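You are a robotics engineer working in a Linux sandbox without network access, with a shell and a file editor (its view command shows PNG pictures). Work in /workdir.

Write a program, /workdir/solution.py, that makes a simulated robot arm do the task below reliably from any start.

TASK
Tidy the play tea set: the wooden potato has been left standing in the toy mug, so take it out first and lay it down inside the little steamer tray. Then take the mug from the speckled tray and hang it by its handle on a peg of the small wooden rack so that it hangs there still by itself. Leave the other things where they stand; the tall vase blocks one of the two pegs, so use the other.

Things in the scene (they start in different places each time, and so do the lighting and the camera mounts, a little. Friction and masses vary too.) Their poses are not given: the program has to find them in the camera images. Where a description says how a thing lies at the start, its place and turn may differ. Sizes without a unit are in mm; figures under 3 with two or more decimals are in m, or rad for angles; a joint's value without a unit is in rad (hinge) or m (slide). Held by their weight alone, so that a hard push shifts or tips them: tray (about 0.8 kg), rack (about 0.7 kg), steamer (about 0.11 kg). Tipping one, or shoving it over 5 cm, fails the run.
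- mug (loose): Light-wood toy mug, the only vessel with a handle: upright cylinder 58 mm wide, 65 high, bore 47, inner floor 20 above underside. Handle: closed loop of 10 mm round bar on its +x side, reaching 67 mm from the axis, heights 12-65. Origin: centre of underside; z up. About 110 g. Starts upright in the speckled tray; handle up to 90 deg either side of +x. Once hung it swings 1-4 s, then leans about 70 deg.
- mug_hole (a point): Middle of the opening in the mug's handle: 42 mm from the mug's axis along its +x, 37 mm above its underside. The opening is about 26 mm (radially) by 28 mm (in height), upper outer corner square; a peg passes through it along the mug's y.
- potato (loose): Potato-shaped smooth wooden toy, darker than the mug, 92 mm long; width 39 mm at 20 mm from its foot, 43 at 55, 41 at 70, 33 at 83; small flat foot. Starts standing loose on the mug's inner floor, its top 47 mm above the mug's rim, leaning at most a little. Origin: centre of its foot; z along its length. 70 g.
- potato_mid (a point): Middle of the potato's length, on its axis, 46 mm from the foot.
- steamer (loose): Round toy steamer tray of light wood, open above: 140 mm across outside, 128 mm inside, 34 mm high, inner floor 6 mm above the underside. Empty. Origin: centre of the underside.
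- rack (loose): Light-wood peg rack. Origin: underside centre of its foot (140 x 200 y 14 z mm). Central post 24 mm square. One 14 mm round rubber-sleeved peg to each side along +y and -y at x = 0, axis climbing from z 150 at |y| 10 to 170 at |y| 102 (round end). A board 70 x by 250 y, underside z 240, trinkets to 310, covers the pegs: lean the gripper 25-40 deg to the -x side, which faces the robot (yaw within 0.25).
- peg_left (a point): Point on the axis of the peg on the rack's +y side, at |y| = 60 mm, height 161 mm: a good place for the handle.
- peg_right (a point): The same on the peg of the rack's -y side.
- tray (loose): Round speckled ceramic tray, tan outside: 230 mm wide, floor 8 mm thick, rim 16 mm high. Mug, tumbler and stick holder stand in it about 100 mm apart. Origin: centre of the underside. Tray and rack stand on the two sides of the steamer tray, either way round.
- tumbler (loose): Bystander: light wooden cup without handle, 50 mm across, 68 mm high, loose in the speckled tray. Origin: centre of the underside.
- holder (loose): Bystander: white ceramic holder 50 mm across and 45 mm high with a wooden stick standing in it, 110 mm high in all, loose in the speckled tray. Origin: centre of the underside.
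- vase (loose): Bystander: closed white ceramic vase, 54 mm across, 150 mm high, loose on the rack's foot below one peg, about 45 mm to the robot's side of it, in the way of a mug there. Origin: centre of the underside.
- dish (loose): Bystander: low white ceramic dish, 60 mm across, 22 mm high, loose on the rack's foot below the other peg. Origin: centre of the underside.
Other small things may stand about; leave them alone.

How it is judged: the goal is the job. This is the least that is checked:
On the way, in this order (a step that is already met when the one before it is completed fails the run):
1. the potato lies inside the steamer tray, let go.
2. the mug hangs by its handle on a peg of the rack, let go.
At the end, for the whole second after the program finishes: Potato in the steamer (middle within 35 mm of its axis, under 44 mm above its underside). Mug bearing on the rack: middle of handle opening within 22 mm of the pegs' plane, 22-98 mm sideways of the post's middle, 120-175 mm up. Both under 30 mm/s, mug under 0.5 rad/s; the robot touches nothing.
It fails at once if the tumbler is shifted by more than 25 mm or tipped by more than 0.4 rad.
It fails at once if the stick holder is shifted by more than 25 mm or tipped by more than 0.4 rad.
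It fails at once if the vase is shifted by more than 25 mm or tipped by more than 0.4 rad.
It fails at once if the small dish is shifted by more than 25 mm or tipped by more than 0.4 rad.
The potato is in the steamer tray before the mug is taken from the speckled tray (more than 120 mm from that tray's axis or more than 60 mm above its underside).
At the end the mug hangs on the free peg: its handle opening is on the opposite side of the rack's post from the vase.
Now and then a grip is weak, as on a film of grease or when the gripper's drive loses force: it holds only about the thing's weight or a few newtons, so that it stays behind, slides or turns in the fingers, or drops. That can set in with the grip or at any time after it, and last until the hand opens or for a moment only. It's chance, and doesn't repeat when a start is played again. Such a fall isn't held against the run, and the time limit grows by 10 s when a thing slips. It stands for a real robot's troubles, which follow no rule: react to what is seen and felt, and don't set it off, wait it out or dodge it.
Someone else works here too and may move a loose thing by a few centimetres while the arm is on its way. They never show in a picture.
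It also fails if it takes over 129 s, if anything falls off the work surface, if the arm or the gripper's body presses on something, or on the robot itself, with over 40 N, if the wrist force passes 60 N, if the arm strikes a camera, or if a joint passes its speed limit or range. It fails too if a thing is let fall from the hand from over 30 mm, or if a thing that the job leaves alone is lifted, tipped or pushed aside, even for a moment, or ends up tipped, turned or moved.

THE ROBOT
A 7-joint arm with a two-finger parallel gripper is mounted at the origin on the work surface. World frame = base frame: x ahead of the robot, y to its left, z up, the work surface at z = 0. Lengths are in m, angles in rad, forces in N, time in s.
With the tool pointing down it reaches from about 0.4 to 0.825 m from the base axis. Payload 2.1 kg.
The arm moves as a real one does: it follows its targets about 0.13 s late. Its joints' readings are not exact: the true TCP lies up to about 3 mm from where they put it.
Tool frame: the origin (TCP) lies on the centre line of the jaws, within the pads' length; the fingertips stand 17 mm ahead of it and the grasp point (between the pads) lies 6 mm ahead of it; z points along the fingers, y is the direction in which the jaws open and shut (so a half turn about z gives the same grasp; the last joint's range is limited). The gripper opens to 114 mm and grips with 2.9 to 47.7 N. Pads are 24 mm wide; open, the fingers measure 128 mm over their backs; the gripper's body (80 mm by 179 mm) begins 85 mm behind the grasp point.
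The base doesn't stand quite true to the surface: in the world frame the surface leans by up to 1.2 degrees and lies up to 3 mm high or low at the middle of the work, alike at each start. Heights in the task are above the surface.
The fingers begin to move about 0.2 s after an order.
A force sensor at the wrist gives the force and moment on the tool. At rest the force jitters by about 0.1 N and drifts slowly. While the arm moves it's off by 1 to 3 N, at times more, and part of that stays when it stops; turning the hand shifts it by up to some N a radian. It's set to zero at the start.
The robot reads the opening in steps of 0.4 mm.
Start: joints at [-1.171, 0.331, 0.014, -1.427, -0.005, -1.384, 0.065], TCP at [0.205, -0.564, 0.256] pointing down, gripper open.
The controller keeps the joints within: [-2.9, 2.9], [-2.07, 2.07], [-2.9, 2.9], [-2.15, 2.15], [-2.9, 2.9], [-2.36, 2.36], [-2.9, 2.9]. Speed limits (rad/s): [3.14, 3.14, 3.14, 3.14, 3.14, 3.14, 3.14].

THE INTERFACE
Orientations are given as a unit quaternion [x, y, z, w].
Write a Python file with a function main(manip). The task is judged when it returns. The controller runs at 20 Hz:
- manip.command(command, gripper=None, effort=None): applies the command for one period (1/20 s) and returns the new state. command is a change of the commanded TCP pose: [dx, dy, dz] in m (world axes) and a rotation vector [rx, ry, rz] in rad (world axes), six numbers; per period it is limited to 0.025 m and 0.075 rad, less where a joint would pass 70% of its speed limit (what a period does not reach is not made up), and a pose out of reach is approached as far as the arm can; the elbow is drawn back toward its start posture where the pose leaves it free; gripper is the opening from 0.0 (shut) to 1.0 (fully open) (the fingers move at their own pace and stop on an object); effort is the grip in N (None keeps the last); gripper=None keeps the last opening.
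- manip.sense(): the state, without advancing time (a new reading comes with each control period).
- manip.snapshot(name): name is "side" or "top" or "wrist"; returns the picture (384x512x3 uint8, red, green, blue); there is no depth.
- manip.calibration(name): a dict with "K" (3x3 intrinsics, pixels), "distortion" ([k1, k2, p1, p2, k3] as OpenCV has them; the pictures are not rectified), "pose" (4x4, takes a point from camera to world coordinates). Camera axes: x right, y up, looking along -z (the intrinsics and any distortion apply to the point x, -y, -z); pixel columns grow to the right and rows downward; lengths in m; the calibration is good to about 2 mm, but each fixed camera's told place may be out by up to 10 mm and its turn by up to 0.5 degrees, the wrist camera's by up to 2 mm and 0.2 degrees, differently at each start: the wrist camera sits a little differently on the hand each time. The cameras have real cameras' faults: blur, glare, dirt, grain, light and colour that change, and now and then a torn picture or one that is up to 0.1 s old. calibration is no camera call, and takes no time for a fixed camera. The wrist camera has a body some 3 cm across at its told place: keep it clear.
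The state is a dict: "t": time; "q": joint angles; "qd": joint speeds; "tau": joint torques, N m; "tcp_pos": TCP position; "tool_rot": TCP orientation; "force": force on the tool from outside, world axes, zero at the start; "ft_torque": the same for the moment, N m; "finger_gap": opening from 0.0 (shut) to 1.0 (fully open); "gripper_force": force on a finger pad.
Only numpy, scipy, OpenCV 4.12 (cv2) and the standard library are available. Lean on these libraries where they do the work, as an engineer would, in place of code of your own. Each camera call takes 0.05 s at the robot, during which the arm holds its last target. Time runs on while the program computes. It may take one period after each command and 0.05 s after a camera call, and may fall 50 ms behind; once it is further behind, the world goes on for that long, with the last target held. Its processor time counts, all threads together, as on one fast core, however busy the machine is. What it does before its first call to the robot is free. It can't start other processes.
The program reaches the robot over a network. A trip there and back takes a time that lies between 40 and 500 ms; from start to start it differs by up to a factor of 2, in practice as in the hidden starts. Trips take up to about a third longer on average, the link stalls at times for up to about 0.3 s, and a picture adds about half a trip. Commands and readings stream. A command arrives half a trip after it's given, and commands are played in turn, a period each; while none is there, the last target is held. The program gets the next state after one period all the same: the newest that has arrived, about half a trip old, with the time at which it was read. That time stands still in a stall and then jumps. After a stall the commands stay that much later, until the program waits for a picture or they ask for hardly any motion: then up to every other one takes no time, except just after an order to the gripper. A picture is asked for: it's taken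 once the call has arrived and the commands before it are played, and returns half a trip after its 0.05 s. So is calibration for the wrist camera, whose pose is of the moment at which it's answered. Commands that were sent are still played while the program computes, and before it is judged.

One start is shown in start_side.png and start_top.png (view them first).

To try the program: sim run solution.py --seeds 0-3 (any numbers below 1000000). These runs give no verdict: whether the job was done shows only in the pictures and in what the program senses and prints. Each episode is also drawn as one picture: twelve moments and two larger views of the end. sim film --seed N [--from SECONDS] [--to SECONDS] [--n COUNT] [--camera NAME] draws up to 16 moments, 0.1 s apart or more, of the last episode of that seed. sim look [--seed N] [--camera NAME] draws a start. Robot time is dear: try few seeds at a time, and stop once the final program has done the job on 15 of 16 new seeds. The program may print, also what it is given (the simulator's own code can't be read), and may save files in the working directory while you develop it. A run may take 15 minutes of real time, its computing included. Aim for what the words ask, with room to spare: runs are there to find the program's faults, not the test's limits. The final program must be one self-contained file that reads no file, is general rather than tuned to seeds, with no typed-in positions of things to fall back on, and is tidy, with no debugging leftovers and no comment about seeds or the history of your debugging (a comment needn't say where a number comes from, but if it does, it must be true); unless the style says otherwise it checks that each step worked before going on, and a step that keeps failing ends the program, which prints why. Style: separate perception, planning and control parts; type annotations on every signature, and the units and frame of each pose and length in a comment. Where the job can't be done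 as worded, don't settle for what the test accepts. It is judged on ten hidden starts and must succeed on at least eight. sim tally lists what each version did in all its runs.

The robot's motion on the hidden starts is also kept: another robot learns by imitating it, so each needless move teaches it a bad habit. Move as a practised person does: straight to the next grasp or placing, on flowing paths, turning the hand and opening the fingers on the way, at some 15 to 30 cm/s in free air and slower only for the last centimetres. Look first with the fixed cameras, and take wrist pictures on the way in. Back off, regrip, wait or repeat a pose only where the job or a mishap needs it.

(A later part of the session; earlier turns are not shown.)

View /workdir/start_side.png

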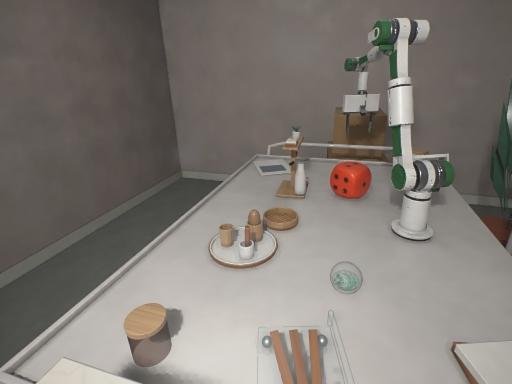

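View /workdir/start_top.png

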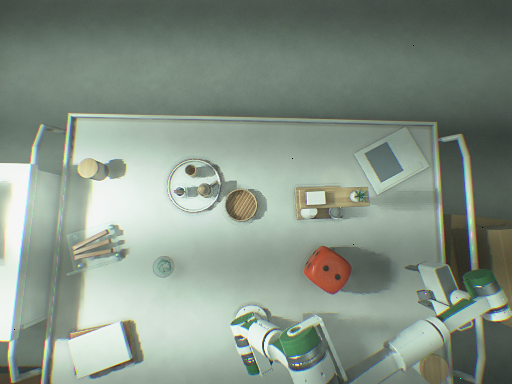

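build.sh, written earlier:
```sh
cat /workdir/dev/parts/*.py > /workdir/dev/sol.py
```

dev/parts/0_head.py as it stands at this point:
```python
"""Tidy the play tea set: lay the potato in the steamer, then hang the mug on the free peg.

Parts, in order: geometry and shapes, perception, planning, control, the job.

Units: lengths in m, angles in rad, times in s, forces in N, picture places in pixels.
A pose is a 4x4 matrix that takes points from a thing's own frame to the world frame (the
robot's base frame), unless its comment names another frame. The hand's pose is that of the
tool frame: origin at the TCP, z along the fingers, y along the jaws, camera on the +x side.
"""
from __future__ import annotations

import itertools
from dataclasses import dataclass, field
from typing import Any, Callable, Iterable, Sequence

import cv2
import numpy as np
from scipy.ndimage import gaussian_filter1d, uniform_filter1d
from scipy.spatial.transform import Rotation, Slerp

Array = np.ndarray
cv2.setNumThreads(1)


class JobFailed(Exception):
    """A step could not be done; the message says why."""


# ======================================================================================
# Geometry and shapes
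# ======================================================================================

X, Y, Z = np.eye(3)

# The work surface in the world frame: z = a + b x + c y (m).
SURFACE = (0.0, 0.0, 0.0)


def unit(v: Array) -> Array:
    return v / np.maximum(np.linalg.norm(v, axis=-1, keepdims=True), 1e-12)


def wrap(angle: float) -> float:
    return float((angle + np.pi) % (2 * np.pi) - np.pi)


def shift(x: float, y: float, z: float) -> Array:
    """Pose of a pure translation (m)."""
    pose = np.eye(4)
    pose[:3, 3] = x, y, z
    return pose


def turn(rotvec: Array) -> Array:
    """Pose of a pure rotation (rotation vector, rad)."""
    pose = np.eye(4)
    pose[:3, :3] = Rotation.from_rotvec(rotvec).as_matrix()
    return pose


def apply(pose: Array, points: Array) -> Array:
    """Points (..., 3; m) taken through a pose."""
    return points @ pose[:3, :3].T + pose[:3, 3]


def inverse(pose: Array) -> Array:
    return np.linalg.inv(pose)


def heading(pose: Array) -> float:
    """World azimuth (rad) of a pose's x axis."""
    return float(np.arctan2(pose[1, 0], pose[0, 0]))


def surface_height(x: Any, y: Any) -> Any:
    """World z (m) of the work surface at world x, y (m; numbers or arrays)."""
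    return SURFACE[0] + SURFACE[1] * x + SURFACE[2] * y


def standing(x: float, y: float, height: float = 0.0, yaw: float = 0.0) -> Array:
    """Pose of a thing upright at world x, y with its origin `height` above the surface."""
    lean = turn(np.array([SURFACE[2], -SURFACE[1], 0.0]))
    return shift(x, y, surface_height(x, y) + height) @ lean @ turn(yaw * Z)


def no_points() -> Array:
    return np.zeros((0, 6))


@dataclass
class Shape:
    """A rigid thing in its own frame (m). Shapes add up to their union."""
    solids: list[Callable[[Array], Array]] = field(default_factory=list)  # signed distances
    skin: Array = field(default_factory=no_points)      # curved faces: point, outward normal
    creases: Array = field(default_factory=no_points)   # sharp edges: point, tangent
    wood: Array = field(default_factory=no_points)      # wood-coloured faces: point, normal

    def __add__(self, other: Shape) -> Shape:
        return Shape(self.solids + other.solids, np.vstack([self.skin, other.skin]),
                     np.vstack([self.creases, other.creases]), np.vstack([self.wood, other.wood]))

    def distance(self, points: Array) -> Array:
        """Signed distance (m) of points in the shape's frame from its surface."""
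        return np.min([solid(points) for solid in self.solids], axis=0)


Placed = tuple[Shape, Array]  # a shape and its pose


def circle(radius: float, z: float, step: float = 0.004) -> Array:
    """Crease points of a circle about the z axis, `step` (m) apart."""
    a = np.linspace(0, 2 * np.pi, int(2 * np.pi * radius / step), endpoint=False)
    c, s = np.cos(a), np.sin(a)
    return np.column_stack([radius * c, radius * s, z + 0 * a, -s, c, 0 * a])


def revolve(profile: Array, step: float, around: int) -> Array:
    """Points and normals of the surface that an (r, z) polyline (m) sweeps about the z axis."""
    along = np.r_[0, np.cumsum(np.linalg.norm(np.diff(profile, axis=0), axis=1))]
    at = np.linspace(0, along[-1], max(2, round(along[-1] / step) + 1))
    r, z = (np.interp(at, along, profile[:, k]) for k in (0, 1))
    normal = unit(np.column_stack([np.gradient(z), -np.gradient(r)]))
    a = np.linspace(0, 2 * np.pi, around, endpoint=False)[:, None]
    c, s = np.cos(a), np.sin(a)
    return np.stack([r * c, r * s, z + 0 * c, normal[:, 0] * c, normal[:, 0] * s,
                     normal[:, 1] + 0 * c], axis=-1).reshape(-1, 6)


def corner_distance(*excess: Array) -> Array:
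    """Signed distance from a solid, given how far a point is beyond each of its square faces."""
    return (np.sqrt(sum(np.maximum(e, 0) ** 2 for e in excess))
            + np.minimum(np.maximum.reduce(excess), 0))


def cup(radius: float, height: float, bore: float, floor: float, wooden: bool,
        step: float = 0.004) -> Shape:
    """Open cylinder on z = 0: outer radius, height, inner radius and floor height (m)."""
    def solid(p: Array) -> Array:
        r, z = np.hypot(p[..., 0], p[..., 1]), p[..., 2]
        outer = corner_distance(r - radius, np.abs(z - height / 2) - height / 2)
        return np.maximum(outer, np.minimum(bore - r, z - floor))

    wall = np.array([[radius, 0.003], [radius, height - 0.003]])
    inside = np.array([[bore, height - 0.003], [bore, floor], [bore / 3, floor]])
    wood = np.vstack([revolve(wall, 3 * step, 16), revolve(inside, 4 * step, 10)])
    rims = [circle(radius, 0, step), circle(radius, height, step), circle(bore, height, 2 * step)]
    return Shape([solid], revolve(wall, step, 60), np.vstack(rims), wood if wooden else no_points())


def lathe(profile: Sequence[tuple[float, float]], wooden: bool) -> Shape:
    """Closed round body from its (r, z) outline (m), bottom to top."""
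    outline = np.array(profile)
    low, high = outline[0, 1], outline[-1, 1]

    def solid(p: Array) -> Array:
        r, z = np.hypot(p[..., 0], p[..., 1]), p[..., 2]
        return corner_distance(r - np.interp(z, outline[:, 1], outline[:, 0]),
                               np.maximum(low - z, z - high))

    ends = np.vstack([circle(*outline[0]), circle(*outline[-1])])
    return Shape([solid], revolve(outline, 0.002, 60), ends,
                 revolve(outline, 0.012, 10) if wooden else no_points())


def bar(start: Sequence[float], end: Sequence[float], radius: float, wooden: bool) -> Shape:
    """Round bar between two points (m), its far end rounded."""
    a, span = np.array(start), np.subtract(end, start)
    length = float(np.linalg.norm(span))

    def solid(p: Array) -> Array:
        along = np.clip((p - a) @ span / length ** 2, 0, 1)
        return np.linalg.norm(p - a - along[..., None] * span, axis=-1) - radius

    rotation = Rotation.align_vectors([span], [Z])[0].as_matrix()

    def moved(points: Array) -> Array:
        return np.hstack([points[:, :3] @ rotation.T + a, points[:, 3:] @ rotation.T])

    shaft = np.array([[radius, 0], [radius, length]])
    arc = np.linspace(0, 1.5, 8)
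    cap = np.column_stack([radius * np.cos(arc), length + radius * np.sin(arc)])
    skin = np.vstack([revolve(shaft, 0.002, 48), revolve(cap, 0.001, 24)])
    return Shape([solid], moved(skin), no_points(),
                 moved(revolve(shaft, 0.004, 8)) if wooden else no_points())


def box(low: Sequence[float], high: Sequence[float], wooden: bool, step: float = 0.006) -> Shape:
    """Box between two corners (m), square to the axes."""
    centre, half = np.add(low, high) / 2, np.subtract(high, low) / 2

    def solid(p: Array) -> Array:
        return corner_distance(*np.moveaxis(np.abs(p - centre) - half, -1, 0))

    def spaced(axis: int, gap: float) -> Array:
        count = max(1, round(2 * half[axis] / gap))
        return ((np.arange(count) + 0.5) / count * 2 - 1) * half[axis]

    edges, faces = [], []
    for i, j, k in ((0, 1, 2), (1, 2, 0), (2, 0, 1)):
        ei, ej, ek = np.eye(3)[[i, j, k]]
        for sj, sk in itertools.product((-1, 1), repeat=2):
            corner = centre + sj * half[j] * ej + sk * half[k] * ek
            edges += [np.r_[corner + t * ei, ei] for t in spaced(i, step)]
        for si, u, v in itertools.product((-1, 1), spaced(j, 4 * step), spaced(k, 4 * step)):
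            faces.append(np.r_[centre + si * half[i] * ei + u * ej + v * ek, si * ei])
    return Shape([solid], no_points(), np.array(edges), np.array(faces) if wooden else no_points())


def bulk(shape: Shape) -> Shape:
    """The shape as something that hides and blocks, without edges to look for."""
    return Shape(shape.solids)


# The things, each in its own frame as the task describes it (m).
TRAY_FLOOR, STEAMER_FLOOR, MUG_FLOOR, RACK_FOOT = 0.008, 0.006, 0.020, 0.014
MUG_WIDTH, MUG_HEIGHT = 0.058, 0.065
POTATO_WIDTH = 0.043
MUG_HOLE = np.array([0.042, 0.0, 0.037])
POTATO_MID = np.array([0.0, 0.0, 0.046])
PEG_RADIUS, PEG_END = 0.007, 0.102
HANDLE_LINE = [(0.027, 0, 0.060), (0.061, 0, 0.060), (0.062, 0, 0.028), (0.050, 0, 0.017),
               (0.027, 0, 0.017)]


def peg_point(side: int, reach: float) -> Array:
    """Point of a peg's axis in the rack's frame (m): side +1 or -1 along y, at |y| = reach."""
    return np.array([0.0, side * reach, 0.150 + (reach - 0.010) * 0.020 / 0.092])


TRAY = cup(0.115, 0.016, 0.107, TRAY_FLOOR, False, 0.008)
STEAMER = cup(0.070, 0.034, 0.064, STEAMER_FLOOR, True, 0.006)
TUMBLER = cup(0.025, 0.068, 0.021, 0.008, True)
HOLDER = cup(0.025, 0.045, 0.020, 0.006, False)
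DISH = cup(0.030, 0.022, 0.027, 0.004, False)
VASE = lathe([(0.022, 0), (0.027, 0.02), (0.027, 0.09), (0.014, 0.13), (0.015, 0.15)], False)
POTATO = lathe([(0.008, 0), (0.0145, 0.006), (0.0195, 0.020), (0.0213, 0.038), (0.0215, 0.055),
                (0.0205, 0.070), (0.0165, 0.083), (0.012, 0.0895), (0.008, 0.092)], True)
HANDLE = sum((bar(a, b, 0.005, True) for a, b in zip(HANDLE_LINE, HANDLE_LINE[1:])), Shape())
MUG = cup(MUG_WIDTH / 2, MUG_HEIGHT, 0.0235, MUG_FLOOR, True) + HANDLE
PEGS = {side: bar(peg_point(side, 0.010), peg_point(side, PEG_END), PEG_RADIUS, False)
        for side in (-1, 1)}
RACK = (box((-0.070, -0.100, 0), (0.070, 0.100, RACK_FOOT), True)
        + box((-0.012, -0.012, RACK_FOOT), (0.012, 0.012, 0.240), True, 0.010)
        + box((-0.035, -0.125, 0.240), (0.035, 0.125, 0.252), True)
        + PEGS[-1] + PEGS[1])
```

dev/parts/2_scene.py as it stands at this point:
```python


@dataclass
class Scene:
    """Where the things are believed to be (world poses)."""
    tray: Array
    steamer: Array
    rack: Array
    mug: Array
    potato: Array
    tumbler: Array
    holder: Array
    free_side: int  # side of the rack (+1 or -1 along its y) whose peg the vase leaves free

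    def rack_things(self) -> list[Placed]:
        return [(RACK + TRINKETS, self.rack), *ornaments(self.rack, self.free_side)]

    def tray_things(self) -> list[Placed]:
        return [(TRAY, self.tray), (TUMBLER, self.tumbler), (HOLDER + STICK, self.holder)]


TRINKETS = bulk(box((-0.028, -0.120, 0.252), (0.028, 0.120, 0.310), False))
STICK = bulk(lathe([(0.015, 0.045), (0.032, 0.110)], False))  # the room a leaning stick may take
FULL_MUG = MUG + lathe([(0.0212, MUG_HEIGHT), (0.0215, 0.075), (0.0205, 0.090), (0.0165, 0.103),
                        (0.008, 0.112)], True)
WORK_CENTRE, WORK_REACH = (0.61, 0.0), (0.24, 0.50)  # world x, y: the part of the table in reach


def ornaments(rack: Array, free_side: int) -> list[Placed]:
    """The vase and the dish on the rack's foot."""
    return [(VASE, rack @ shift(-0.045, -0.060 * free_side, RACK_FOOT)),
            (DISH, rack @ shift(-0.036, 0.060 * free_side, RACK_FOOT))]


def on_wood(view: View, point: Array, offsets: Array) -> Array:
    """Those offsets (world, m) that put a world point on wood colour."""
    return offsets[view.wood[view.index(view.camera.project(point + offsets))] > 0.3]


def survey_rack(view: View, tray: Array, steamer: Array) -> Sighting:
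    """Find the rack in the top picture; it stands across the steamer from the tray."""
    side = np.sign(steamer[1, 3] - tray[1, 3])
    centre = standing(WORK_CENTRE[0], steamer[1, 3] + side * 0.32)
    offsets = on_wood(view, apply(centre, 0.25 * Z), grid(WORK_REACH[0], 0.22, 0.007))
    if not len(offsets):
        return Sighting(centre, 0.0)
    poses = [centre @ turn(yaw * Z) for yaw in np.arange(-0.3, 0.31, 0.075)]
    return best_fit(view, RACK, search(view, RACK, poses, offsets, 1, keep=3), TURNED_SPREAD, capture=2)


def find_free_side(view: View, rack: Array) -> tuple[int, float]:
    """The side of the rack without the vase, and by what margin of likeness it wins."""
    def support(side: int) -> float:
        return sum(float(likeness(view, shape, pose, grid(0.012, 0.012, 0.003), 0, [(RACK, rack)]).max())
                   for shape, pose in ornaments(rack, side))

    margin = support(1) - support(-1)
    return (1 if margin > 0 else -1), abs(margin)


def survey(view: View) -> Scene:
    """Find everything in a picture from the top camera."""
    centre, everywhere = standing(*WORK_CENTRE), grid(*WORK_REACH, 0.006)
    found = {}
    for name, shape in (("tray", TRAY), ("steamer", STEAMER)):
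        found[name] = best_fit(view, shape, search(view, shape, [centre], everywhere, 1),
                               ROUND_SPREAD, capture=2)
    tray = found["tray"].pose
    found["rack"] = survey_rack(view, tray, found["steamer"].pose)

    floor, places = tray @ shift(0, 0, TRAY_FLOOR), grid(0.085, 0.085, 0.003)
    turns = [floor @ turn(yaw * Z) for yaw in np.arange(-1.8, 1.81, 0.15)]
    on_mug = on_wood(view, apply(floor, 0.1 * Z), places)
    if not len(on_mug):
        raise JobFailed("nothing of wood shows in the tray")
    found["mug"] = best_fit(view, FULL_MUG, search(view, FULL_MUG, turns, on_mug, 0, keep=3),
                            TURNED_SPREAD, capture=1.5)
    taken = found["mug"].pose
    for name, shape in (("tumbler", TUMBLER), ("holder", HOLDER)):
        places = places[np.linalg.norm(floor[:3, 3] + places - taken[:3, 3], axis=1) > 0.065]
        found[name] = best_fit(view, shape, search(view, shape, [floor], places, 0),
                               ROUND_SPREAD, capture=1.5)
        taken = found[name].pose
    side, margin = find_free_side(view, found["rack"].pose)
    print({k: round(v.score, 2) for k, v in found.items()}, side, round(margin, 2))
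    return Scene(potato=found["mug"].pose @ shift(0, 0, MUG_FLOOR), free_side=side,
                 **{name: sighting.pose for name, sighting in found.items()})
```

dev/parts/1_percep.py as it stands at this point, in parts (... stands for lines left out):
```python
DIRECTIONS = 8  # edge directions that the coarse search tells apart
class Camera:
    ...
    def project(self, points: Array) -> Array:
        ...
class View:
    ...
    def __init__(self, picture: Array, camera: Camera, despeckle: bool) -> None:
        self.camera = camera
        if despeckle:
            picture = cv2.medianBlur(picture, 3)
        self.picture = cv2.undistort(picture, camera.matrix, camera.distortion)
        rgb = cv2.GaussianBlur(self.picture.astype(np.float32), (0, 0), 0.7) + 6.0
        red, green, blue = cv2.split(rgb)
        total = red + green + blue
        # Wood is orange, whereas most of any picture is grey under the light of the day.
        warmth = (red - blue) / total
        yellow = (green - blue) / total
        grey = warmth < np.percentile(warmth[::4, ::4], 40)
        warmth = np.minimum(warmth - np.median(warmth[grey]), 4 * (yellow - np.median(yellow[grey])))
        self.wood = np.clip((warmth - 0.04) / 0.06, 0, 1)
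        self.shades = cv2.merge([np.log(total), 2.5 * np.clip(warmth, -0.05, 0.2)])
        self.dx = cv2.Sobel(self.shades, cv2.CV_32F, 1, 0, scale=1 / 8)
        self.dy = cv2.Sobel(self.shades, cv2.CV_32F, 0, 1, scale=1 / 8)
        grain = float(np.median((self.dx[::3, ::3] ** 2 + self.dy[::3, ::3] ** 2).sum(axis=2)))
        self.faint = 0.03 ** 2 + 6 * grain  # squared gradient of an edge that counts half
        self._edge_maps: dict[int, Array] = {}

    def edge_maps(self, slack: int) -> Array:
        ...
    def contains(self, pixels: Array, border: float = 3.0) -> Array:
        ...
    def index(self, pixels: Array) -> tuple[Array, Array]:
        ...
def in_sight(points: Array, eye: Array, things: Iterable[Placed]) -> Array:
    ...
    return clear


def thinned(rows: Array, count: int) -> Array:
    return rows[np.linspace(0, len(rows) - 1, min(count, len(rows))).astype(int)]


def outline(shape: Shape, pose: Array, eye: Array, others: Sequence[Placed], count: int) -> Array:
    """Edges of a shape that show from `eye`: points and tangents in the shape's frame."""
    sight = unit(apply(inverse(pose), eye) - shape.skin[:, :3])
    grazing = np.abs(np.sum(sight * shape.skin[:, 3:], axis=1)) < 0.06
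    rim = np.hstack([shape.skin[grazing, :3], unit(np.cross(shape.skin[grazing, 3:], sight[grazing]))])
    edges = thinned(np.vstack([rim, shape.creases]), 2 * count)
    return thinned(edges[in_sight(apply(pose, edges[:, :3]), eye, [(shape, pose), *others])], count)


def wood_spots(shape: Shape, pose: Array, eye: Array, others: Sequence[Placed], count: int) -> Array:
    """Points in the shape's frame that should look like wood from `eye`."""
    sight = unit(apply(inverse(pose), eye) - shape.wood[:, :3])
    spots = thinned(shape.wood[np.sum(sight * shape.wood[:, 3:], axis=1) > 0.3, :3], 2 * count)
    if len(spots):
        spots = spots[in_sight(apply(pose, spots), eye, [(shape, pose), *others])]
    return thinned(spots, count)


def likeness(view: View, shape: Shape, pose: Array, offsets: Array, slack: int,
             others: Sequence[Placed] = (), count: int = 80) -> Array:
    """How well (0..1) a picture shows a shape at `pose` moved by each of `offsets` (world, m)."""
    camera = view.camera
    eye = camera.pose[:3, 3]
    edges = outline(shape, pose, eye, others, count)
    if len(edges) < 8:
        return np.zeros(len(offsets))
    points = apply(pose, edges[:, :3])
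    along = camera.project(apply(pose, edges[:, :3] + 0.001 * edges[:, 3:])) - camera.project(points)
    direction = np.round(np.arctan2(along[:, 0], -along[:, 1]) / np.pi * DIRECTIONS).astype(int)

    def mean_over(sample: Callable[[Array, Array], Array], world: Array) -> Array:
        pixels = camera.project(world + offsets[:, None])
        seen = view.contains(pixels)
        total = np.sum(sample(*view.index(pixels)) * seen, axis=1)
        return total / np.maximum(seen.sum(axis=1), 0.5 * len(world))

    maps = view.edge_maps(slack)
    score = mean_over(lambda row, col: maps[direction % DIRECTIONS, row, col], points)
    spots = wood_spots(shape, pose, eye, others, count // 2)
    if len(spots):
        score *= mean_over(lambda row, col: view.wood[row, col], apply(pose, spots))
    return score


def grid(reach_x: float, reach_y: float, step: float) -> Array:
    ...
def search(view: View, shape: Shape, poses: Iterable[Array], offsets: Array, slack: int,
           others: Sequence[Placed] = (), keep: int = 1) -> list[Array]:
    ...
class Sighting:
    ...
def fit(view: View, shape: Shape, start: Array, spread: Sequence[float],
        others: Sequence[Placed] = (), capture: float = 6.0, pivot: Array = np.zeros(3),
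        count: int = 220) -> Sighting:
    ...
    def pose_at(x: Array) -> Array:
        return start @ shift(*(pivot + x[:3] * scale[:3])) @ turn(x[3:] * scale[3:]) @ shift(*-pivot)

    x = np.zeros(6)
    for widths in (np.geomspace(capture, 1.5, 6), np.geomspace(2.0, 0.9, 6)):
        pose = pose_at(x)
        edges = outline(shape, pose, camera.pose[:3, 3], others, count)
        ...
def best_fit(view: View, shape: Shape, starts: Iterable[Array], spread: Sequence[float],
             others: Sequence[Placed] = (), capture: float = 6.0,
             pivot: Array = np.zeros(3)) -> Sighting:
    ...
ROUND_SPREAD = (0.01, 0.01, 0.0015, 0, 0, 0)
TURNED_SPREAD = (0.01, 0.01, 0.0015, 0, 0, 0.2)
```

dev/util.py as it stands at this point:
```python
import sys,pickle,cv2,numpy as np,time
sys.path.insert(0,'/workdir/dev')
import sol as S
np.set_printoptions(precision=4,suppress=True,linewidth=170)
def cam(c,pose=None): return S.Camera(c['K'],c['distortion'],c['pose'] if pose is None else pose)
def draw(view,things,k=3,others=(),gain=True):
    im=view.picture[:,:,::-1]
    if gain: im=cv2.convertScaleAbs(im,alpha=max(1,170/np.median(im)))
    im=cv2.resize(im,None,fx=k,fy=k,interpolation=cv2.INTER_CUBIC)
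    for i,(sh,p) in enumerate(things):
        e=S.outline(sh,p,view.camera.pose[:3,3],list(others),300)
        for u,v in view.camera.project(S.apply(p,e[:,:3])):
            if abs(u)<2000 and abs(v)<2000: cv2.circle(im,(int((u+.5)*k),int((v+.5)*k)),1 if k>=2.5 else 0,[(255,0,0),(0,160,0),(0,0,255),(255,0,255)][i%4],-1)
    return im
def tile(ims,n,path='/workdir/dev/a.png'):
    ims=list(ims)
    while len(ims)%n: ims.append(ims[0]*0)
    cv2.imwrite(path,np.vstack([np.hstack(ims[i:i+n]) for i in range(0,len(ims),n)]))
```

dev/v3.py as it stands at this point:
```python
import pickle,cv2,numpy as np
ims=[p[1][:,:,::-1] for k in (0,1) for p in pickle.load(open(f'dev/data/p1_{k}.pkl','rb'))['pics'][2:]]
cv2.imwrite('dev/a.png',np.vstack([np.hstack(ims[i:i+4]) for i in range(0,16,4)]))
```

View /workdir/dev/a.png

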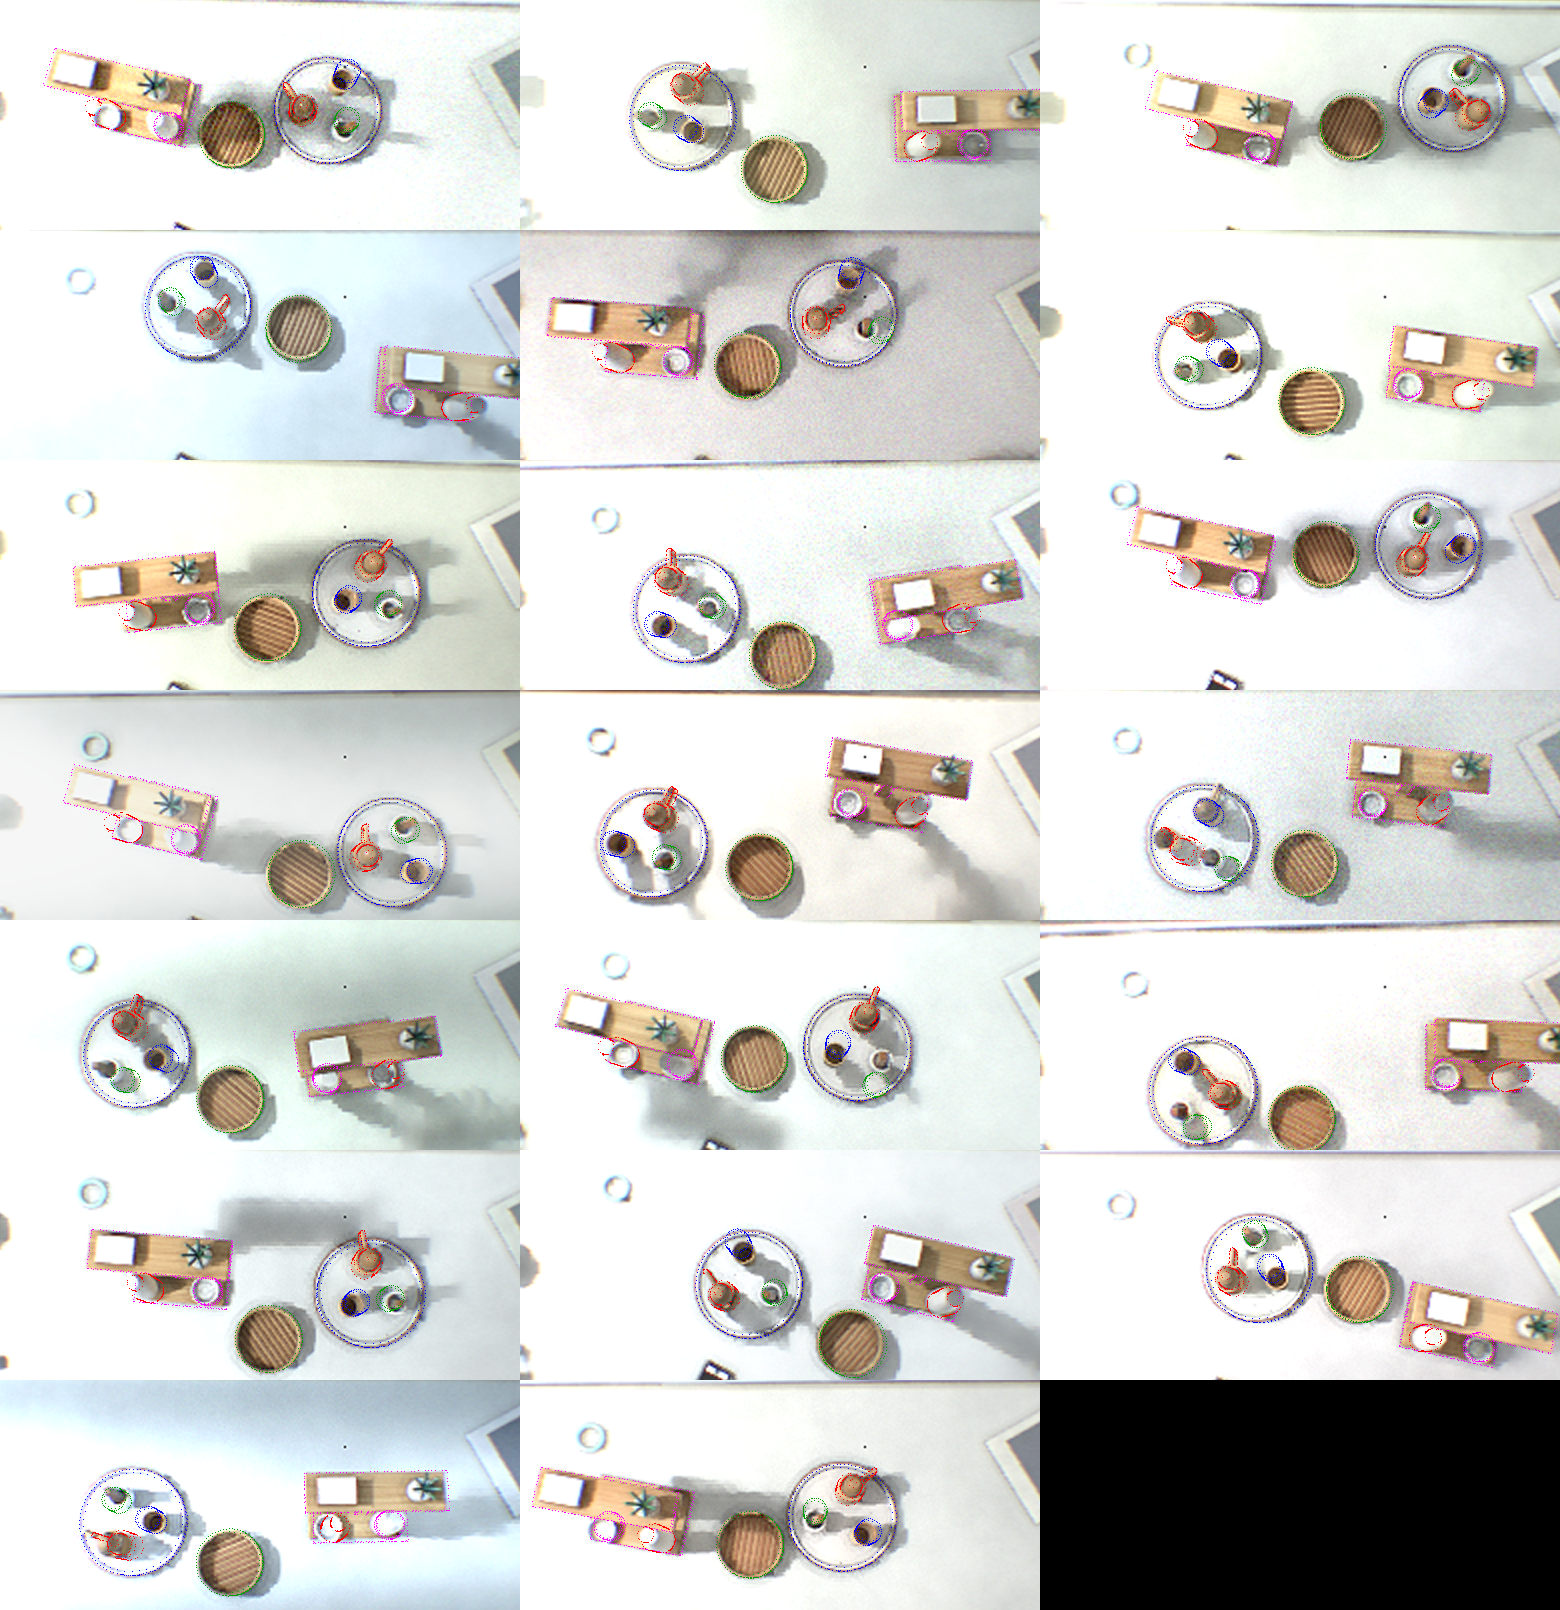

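```bash
cd /workdir; cat > dev/t2.py <<'E'
from util import *
c=pickle.load(open('dev/data/p0_0.pkl','rb'))['top'][0]
L=pickle.load(open('dev/data/scenes.pkl','rb'))
ims=[]
for s in (15,13,2,11,9,20):
    im=cv2.imread(f'pics/look_{s+3}.png')[:,:,::-1].copy(); v=S.View(im,cam(c),False); sc=L[s-2]
    print(sc.tumbler[:3,3],sc.tumbler[:3,2])
    d=draw(v,[(S.TUMBLER,sc.tumbler)],5,gain=False); w=cv2.cvtColor(cv2.resize((v.wood*255).astype(np.uint8),None,fx=5,fy=5),8)
    for p in (sc.tray[:3,3],sc.rack[:3,3]+[0,0,.1]):
        u,vv=(v.camera.project(p)*5).astype(int)
        ims+=[d[vv-170:vv+170,u-200:u+200],w[vv-170:vv+170,u-200:u+200]]
tile(ims,4)
E
python3 dev/t2.py
```

View /workdir/dev/a.png

```text
[ 0.5725 -0.0825  0.0082] [0. 0. 1.]
[0.583  0.2308 0.0081] [0. 0. 1.]
[ 0.679  -0.1469  0.008 ] [0. 0. 1.]
[ 0.4499 -0.2826  0.0079] [0. 0. 1.]
[0.496  0.2902 0.0076] [0. 0. 1.]
[0.5476 0.2678 0.0076] [0. 0. 1.]
```

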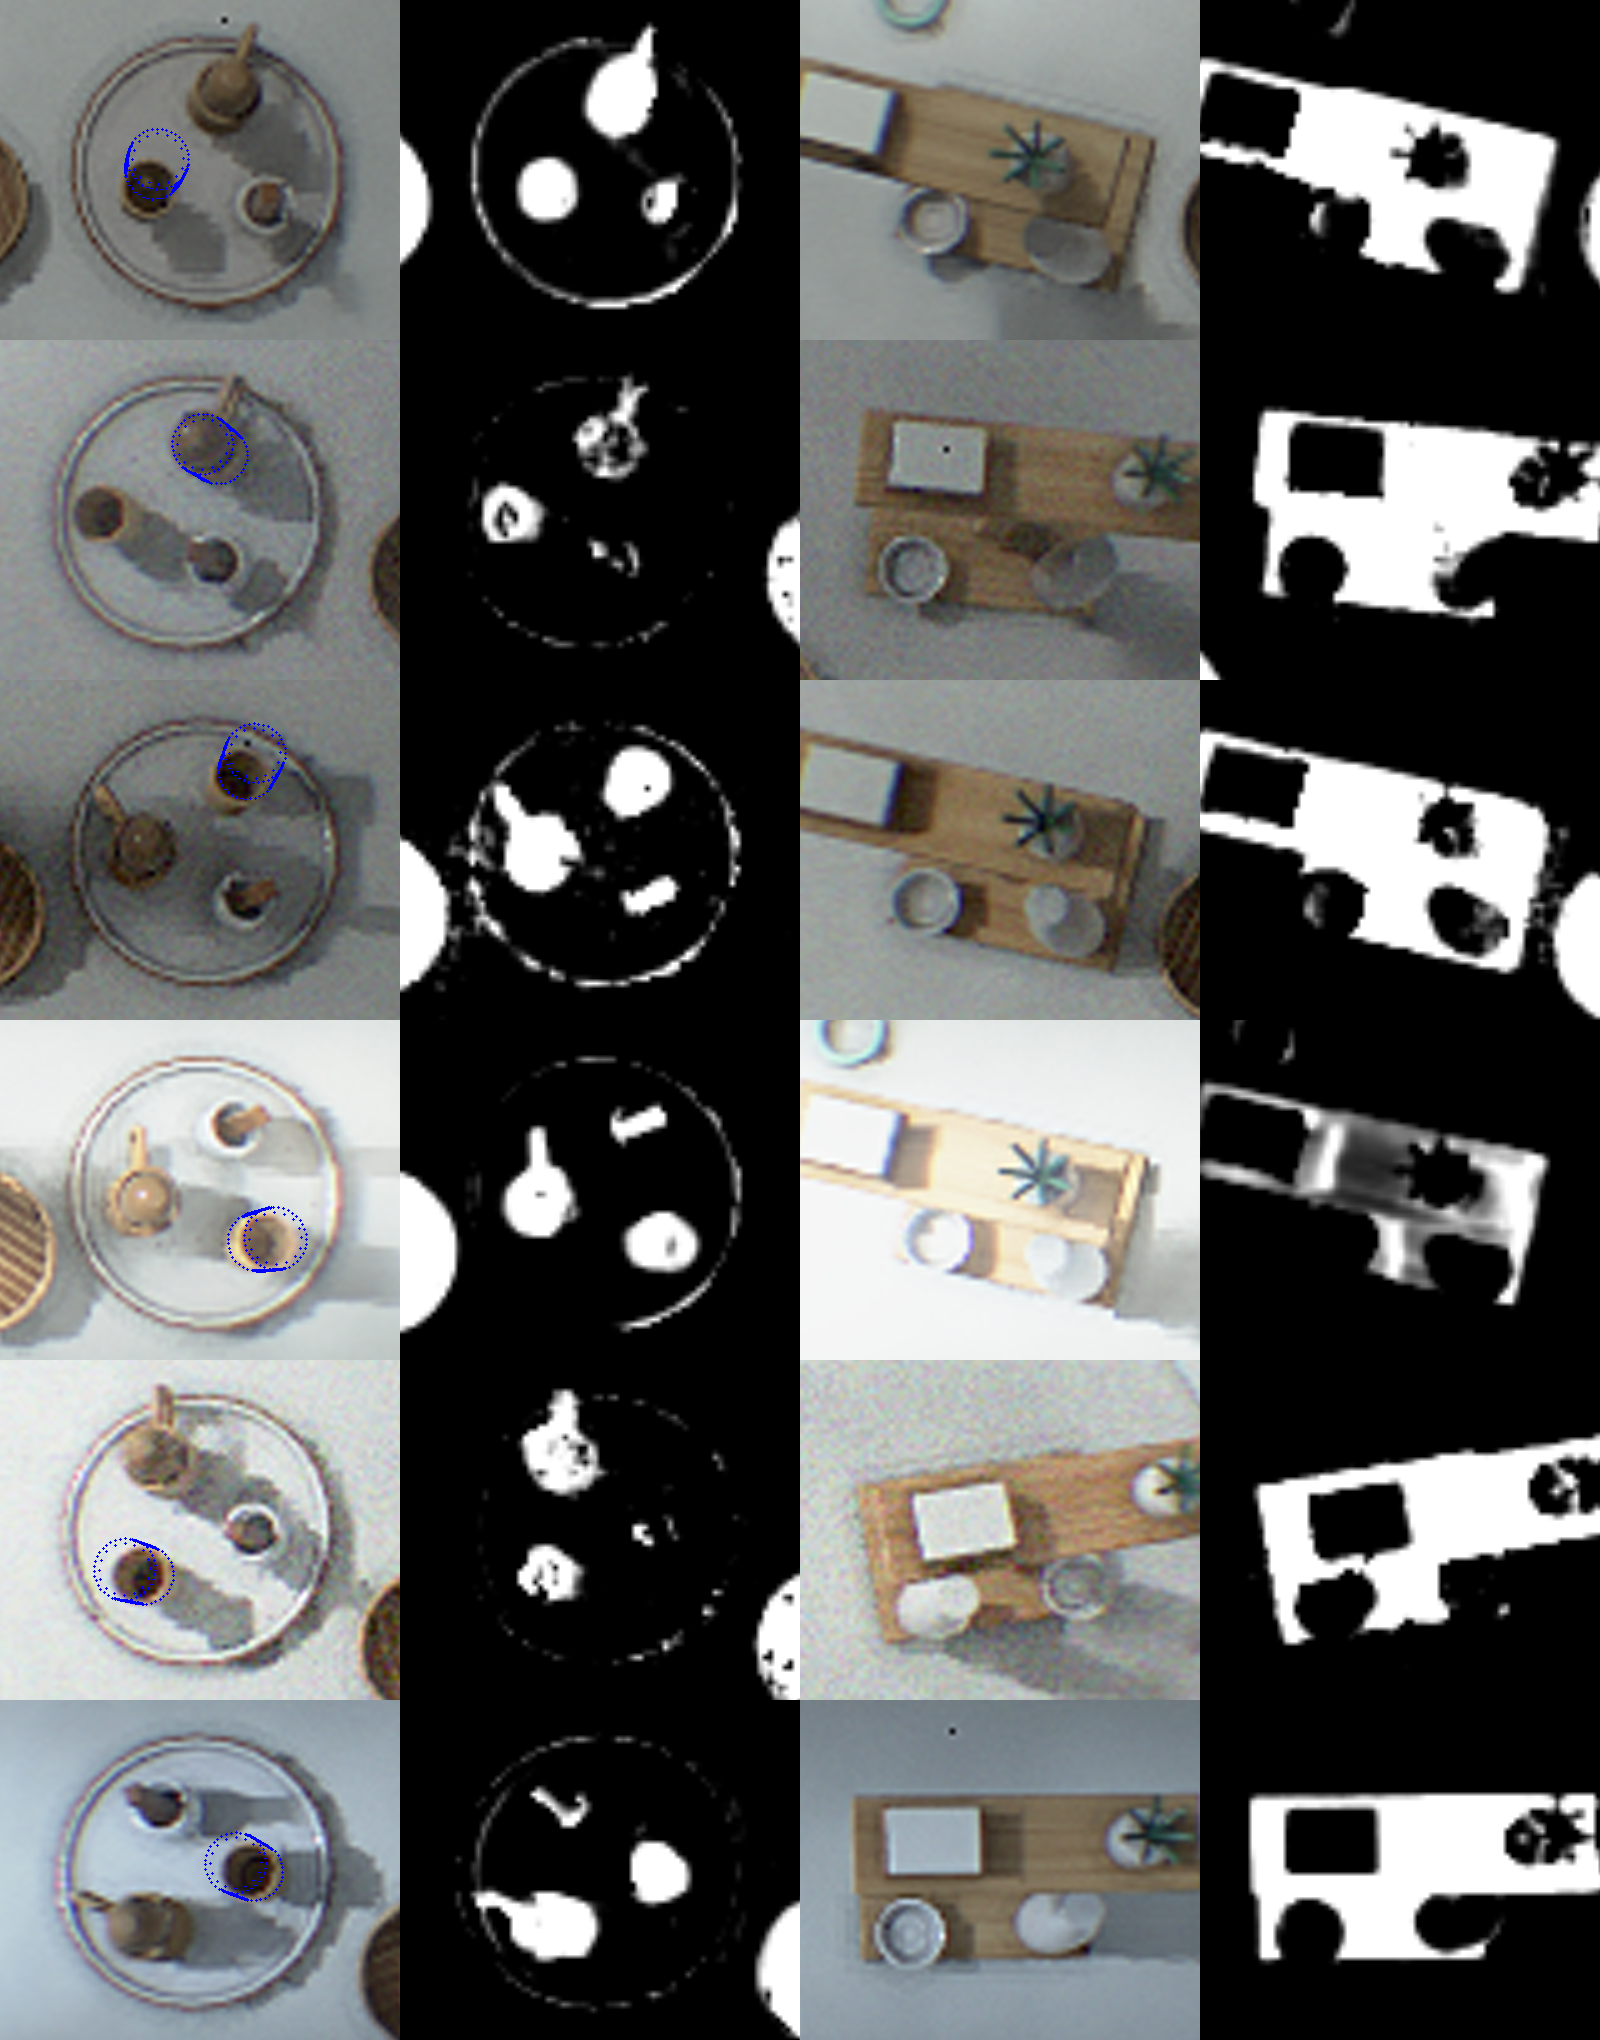

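```bash
cd /workdir; python3 - <<'E'
import re
def sub(f,a,b,n=1):
    s=open(f).read(); assert s.count(a)>=1,(f,a); open(f,'w').write(s.replace(a,b) if n==0 else s.replace(a,b,n))
h='dev/parts/0_head.py'; p='dev/parts/1_percep.py'; sc='dev/parts/2_scene.py'
sub(h,'''    skin: Array = field(default_factory=no_points)      # curved faces: point, outward normal
''','''    skin: Array = field(default_factory=no_links)       # curved faces: links of a net
''')
sub(h,'''@dataclass
class Shape:''','''def no_links() -> Array:
    return np.zeros((0, 2, 6))


@dataclass
class Shape:''')
sub(h,'''                     normal[:, 1] + 0 * c], axis=-1).reshape(-1, 6)
''','''                     normal[:, 1] + 0 * c], axis=-1)


def links(net: Array) -> Array:
    """All pairs of neighbours (n, 2, 6) in a net of points and normals from `revolve`."""
    around = np.stack([net, np.roll(net, 1, axis=0)], axis=2)
    along = np.stack([net[:, :-1], net[:, 1:]], axis=2)
    return np.vstack([around.reshape(-1, 2, 6), along.reshape(-1, 2, 6)])
''')
sub(h,'"""Points and normals of the surface that an (r, z) polyline (m) sweeps about the z axis."""','"""Net of points and normals on the face that an (r, z) polyline (m) sweeps about z."""')
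sub(h,'np.vstack([revolve(wall, 3 * step, 16), revolve(inside, 4 * step, 10)])','np.hstack([revolve(wall, 3 * step, 13), revolve(inside, 4 * step, 13)]).reshape(-1, 6)')
sub(h,'''    return Shape([solid], revolve(wall, step, 60), np.vstack(rims), wood if wooden else no_points())''','''    return Shape([solid], links(revolve(wall, step, 32)), np.vstack(rims),
                 wood if wooden else no_points())''')
sub(h,'circle(bore, height, 2 * step)','circle(bore, height, step)')
sub(h,'''revolve(outline, 0.002, 60), ends,
                 revolve(outline, 0.012, 10) if''','''links(revolve(outline, 0.004, 32)), ends,
                 revolve(outline, 0.012, 11).reshape(-1, 6) if''')
sub(h,'np.hstack([points[:, :3] @ rotation.T + a, points[:, 3:] @ rotation.T])','np.concatenate([points[..., :3] @ rotation.T + a, points[..., 3:] @ rotation.T], -1)')
sub(h,'np.vstack([revolve(shaft, 0.002, 48), revolve(cap, 0.001, 24)])','np.vstack([links(revolve(shaft, 0.002, 16)), links(revolve(cap, 0.002, 12))])')
sub(h,'moved(revolve(shaft, 0.004, 8)) if','moved(revolve(shaft, 0.004, 7)).reshape(-1, 6) if')
s=open(p).read()
a=s.index('def outline(');b=s.index('def wood_spots')
s=s[:a]+'''def outline(shape: Shape, pose: Array, camera: Camera, others: Sequence[Placed], count: int) -> Array:
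    """Edges of a shape that a camera sees: points and tangents in the shape's frame."""
    eye = camera.pose[:3, 3]
    local_eye = apply(inverse(pose), eye)
    # A curved face ends, for the camera, where it turns from facing it to facing away.
    facing = np.sum((local_eye - shape.skin[..., :3]) * shape.skin[..., 3:], axis=2)
    turning = facing[:, 0] * facing[:, 1] < 0
    share = np.abs(facing[turning, ::-1])
    rim = np.einsum("nk,nkd->nd", share / share.sum(axis=1, keepdims=True), shape.skin[turning])
    rim[:, 3:] = unit(np.cross(rim[:, 3:], local_eye - rim[:, :3]))
    edges = np.vstack([rim, shape.creases])
    # One point per little square of the picture, so that every stretch of edge weighs alike.
    pixels = camera.project(apply(pose, edges[:, :3]))
    near = np.all(np.abs(pixels - camera.matrix[:2, 2]) < 1.5 * camera.matrix[:2, 2], axis=1)
    edges, pixels = edges[near], pixels[near]
    if not len(edges):
        return edges
    cell = np.clip(np.ptp(pixels, axis=0).max() / 40, 1.0, 4.0)
    edges = edges[np.sort(np.unique(pixels // cell @ [1, 4096], return_index=True)[1])]
    edges = thinned(edges, 2 * count)
    return thinned(edges[in_sight(apply(pose, edges[:, :3]), eye, [(shape, pose), *others])], count)


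'''+s[b:]
s=s.replace('edges = outline(shape, pose, eye, others, count)','edges = outline(shape, pose, camera, others, count)').replace('outline(shape, pose, camera.pose[:3, 3], others, count)','outline(shape, pose, camera, others, count)')
s=s.replace("np.clip((warmth - 0.04) / 0.06, 0, 1)","np.clip((cv2.blur(warmth, (2, 2) if False else (1, 1)) - 0.025) / 0.045, 0, 1)".replace("cv2.blur(warmth, (2, 2) if False else (1, 1))","warmth"))
s=s.replace("score *= mean_over(","score *= 0.1 + 0.9 * mean_over(")
open(p,'w').write(s)
sub('dev/util.py','view.camera.pose[:3,3],list','view.camera,list')
sub(sc,'(0.61, 0.0), (0.24, 0.50)','(0.58, 0.0), (0.28, 0.55)')
E
cat >> dev/util.py <<'E'
from scipy.spatial.transform import Rotation as R
def tcp(s):
    T=np.eye(4); T[:3,:3]=R.from_quat(s['tool_rot']).as_matrix(); T[:3,3]=s['tcp_pos']; return T
_d=pickle.load(open('/workdir/dev/data/p0_0.pkl','rb')); HE=np.linalg.inv(tcp(_d['s']))@_d['wrist'][0]['pose']; WC=_d['wrist'][0]
def wview(im,s): return S.View(im,cam(WC,tcp(s)@HE),True)
E
cat > dev/t3.py <<'E'
from util import *
ims=[]
for k in (0,1):
    d=pickle.load(open(f'dev/data/p1_{k}.pkl','rb')); P=d['pics']
    sc=S.survey(S.View(P[0][1],cam(d['c']['top']),False)); print('top',sc.mug[:3,3],S.heading(sc.mug),sc.rack[:3,3],S.heading(sc.rack),sc.steamer[:3,3])
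    for tag,im,s in P[2:]:
        t=time.process_time(); v=wview(im,s); th=[]
        sp=(.01,.01,.01,0,0,.2)
        if tag[:3] in('pot','mug'):
            L=[(S.FULL_MUG,sc.mug),(S.TRAY,sc.tray),(S.TUMBLER,sc.tumbler),(S.HOLDER,sc.holder),(S.STEAMER,sc.steamer)]
        elif tag[:2]=='st': L=[(S.STEAMER,sc.steamer)]
        else: L=[(S.RACK,sc.rack),*S.ornaments(sc.rack,sc.free_side)]
        for i,(sh,p) in enumerate(L):
            f=S.best_fit(v,sh,S.search(v,sh,[p],S.grid(.04,.04,.003),3),sp); th.append((sh,f.pose))
            print(k,tag,i,f.pose[:3,3],round(S.heading(f.pose),3),round(f.score,2), (S.inverse(th[0][1])@f.pose)[:3,3] if tag[0]=='r' else '')
        if (k,tag) in ((0,'pot0.08'),(0,'rack-0.14'),(0,'rack-0.07'),(1,'pot0.08'),(1,'mug.16'),(1,'rack-0.07')):
            o=draw(v,th,3); ims.append(o[:750,200:1100] if tag[0]=='p' else o[:750,636:] if tag[0]=='r' else o[200:950,:900])
tile(ims,2)
E
sh dev/build.sh; python3 dev/t3.py
```

View /workdir/dev/a.png

```text
Traceback (most recent call last):
  File "/workdir/dev/t3.py", line 1, in <module>
    from util import *
  File "/workdir/dev/util.py", line 3, in <module>
    import sol as S
  File "/workdir/dev/sol.py", line 254, in <module>
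    RACK = (box((-0.070, -0.100, 0), (0.070, 0.100, RACK_FOOT), True)
            ~~~~~~~~~~~~~~~~~~~~~~~~~~~~~~~~~~~~~~~~~~~~~~~~~~~~~~~~~
  File "/workdir/dev/sol.py", line 103, in __add__
    return Shape(self.solids + other.solids, np.vstack([self.skin, other.skin]),
                                             ~~~~~~~~~^^^^^^^^^^^^^^^^^^^^^^^^^
ValueError: all the input arrays must have same number of dimensions, but the array at index 0 has 2 dimension(s) and the array at index 1 has 3 dimension(s)
```

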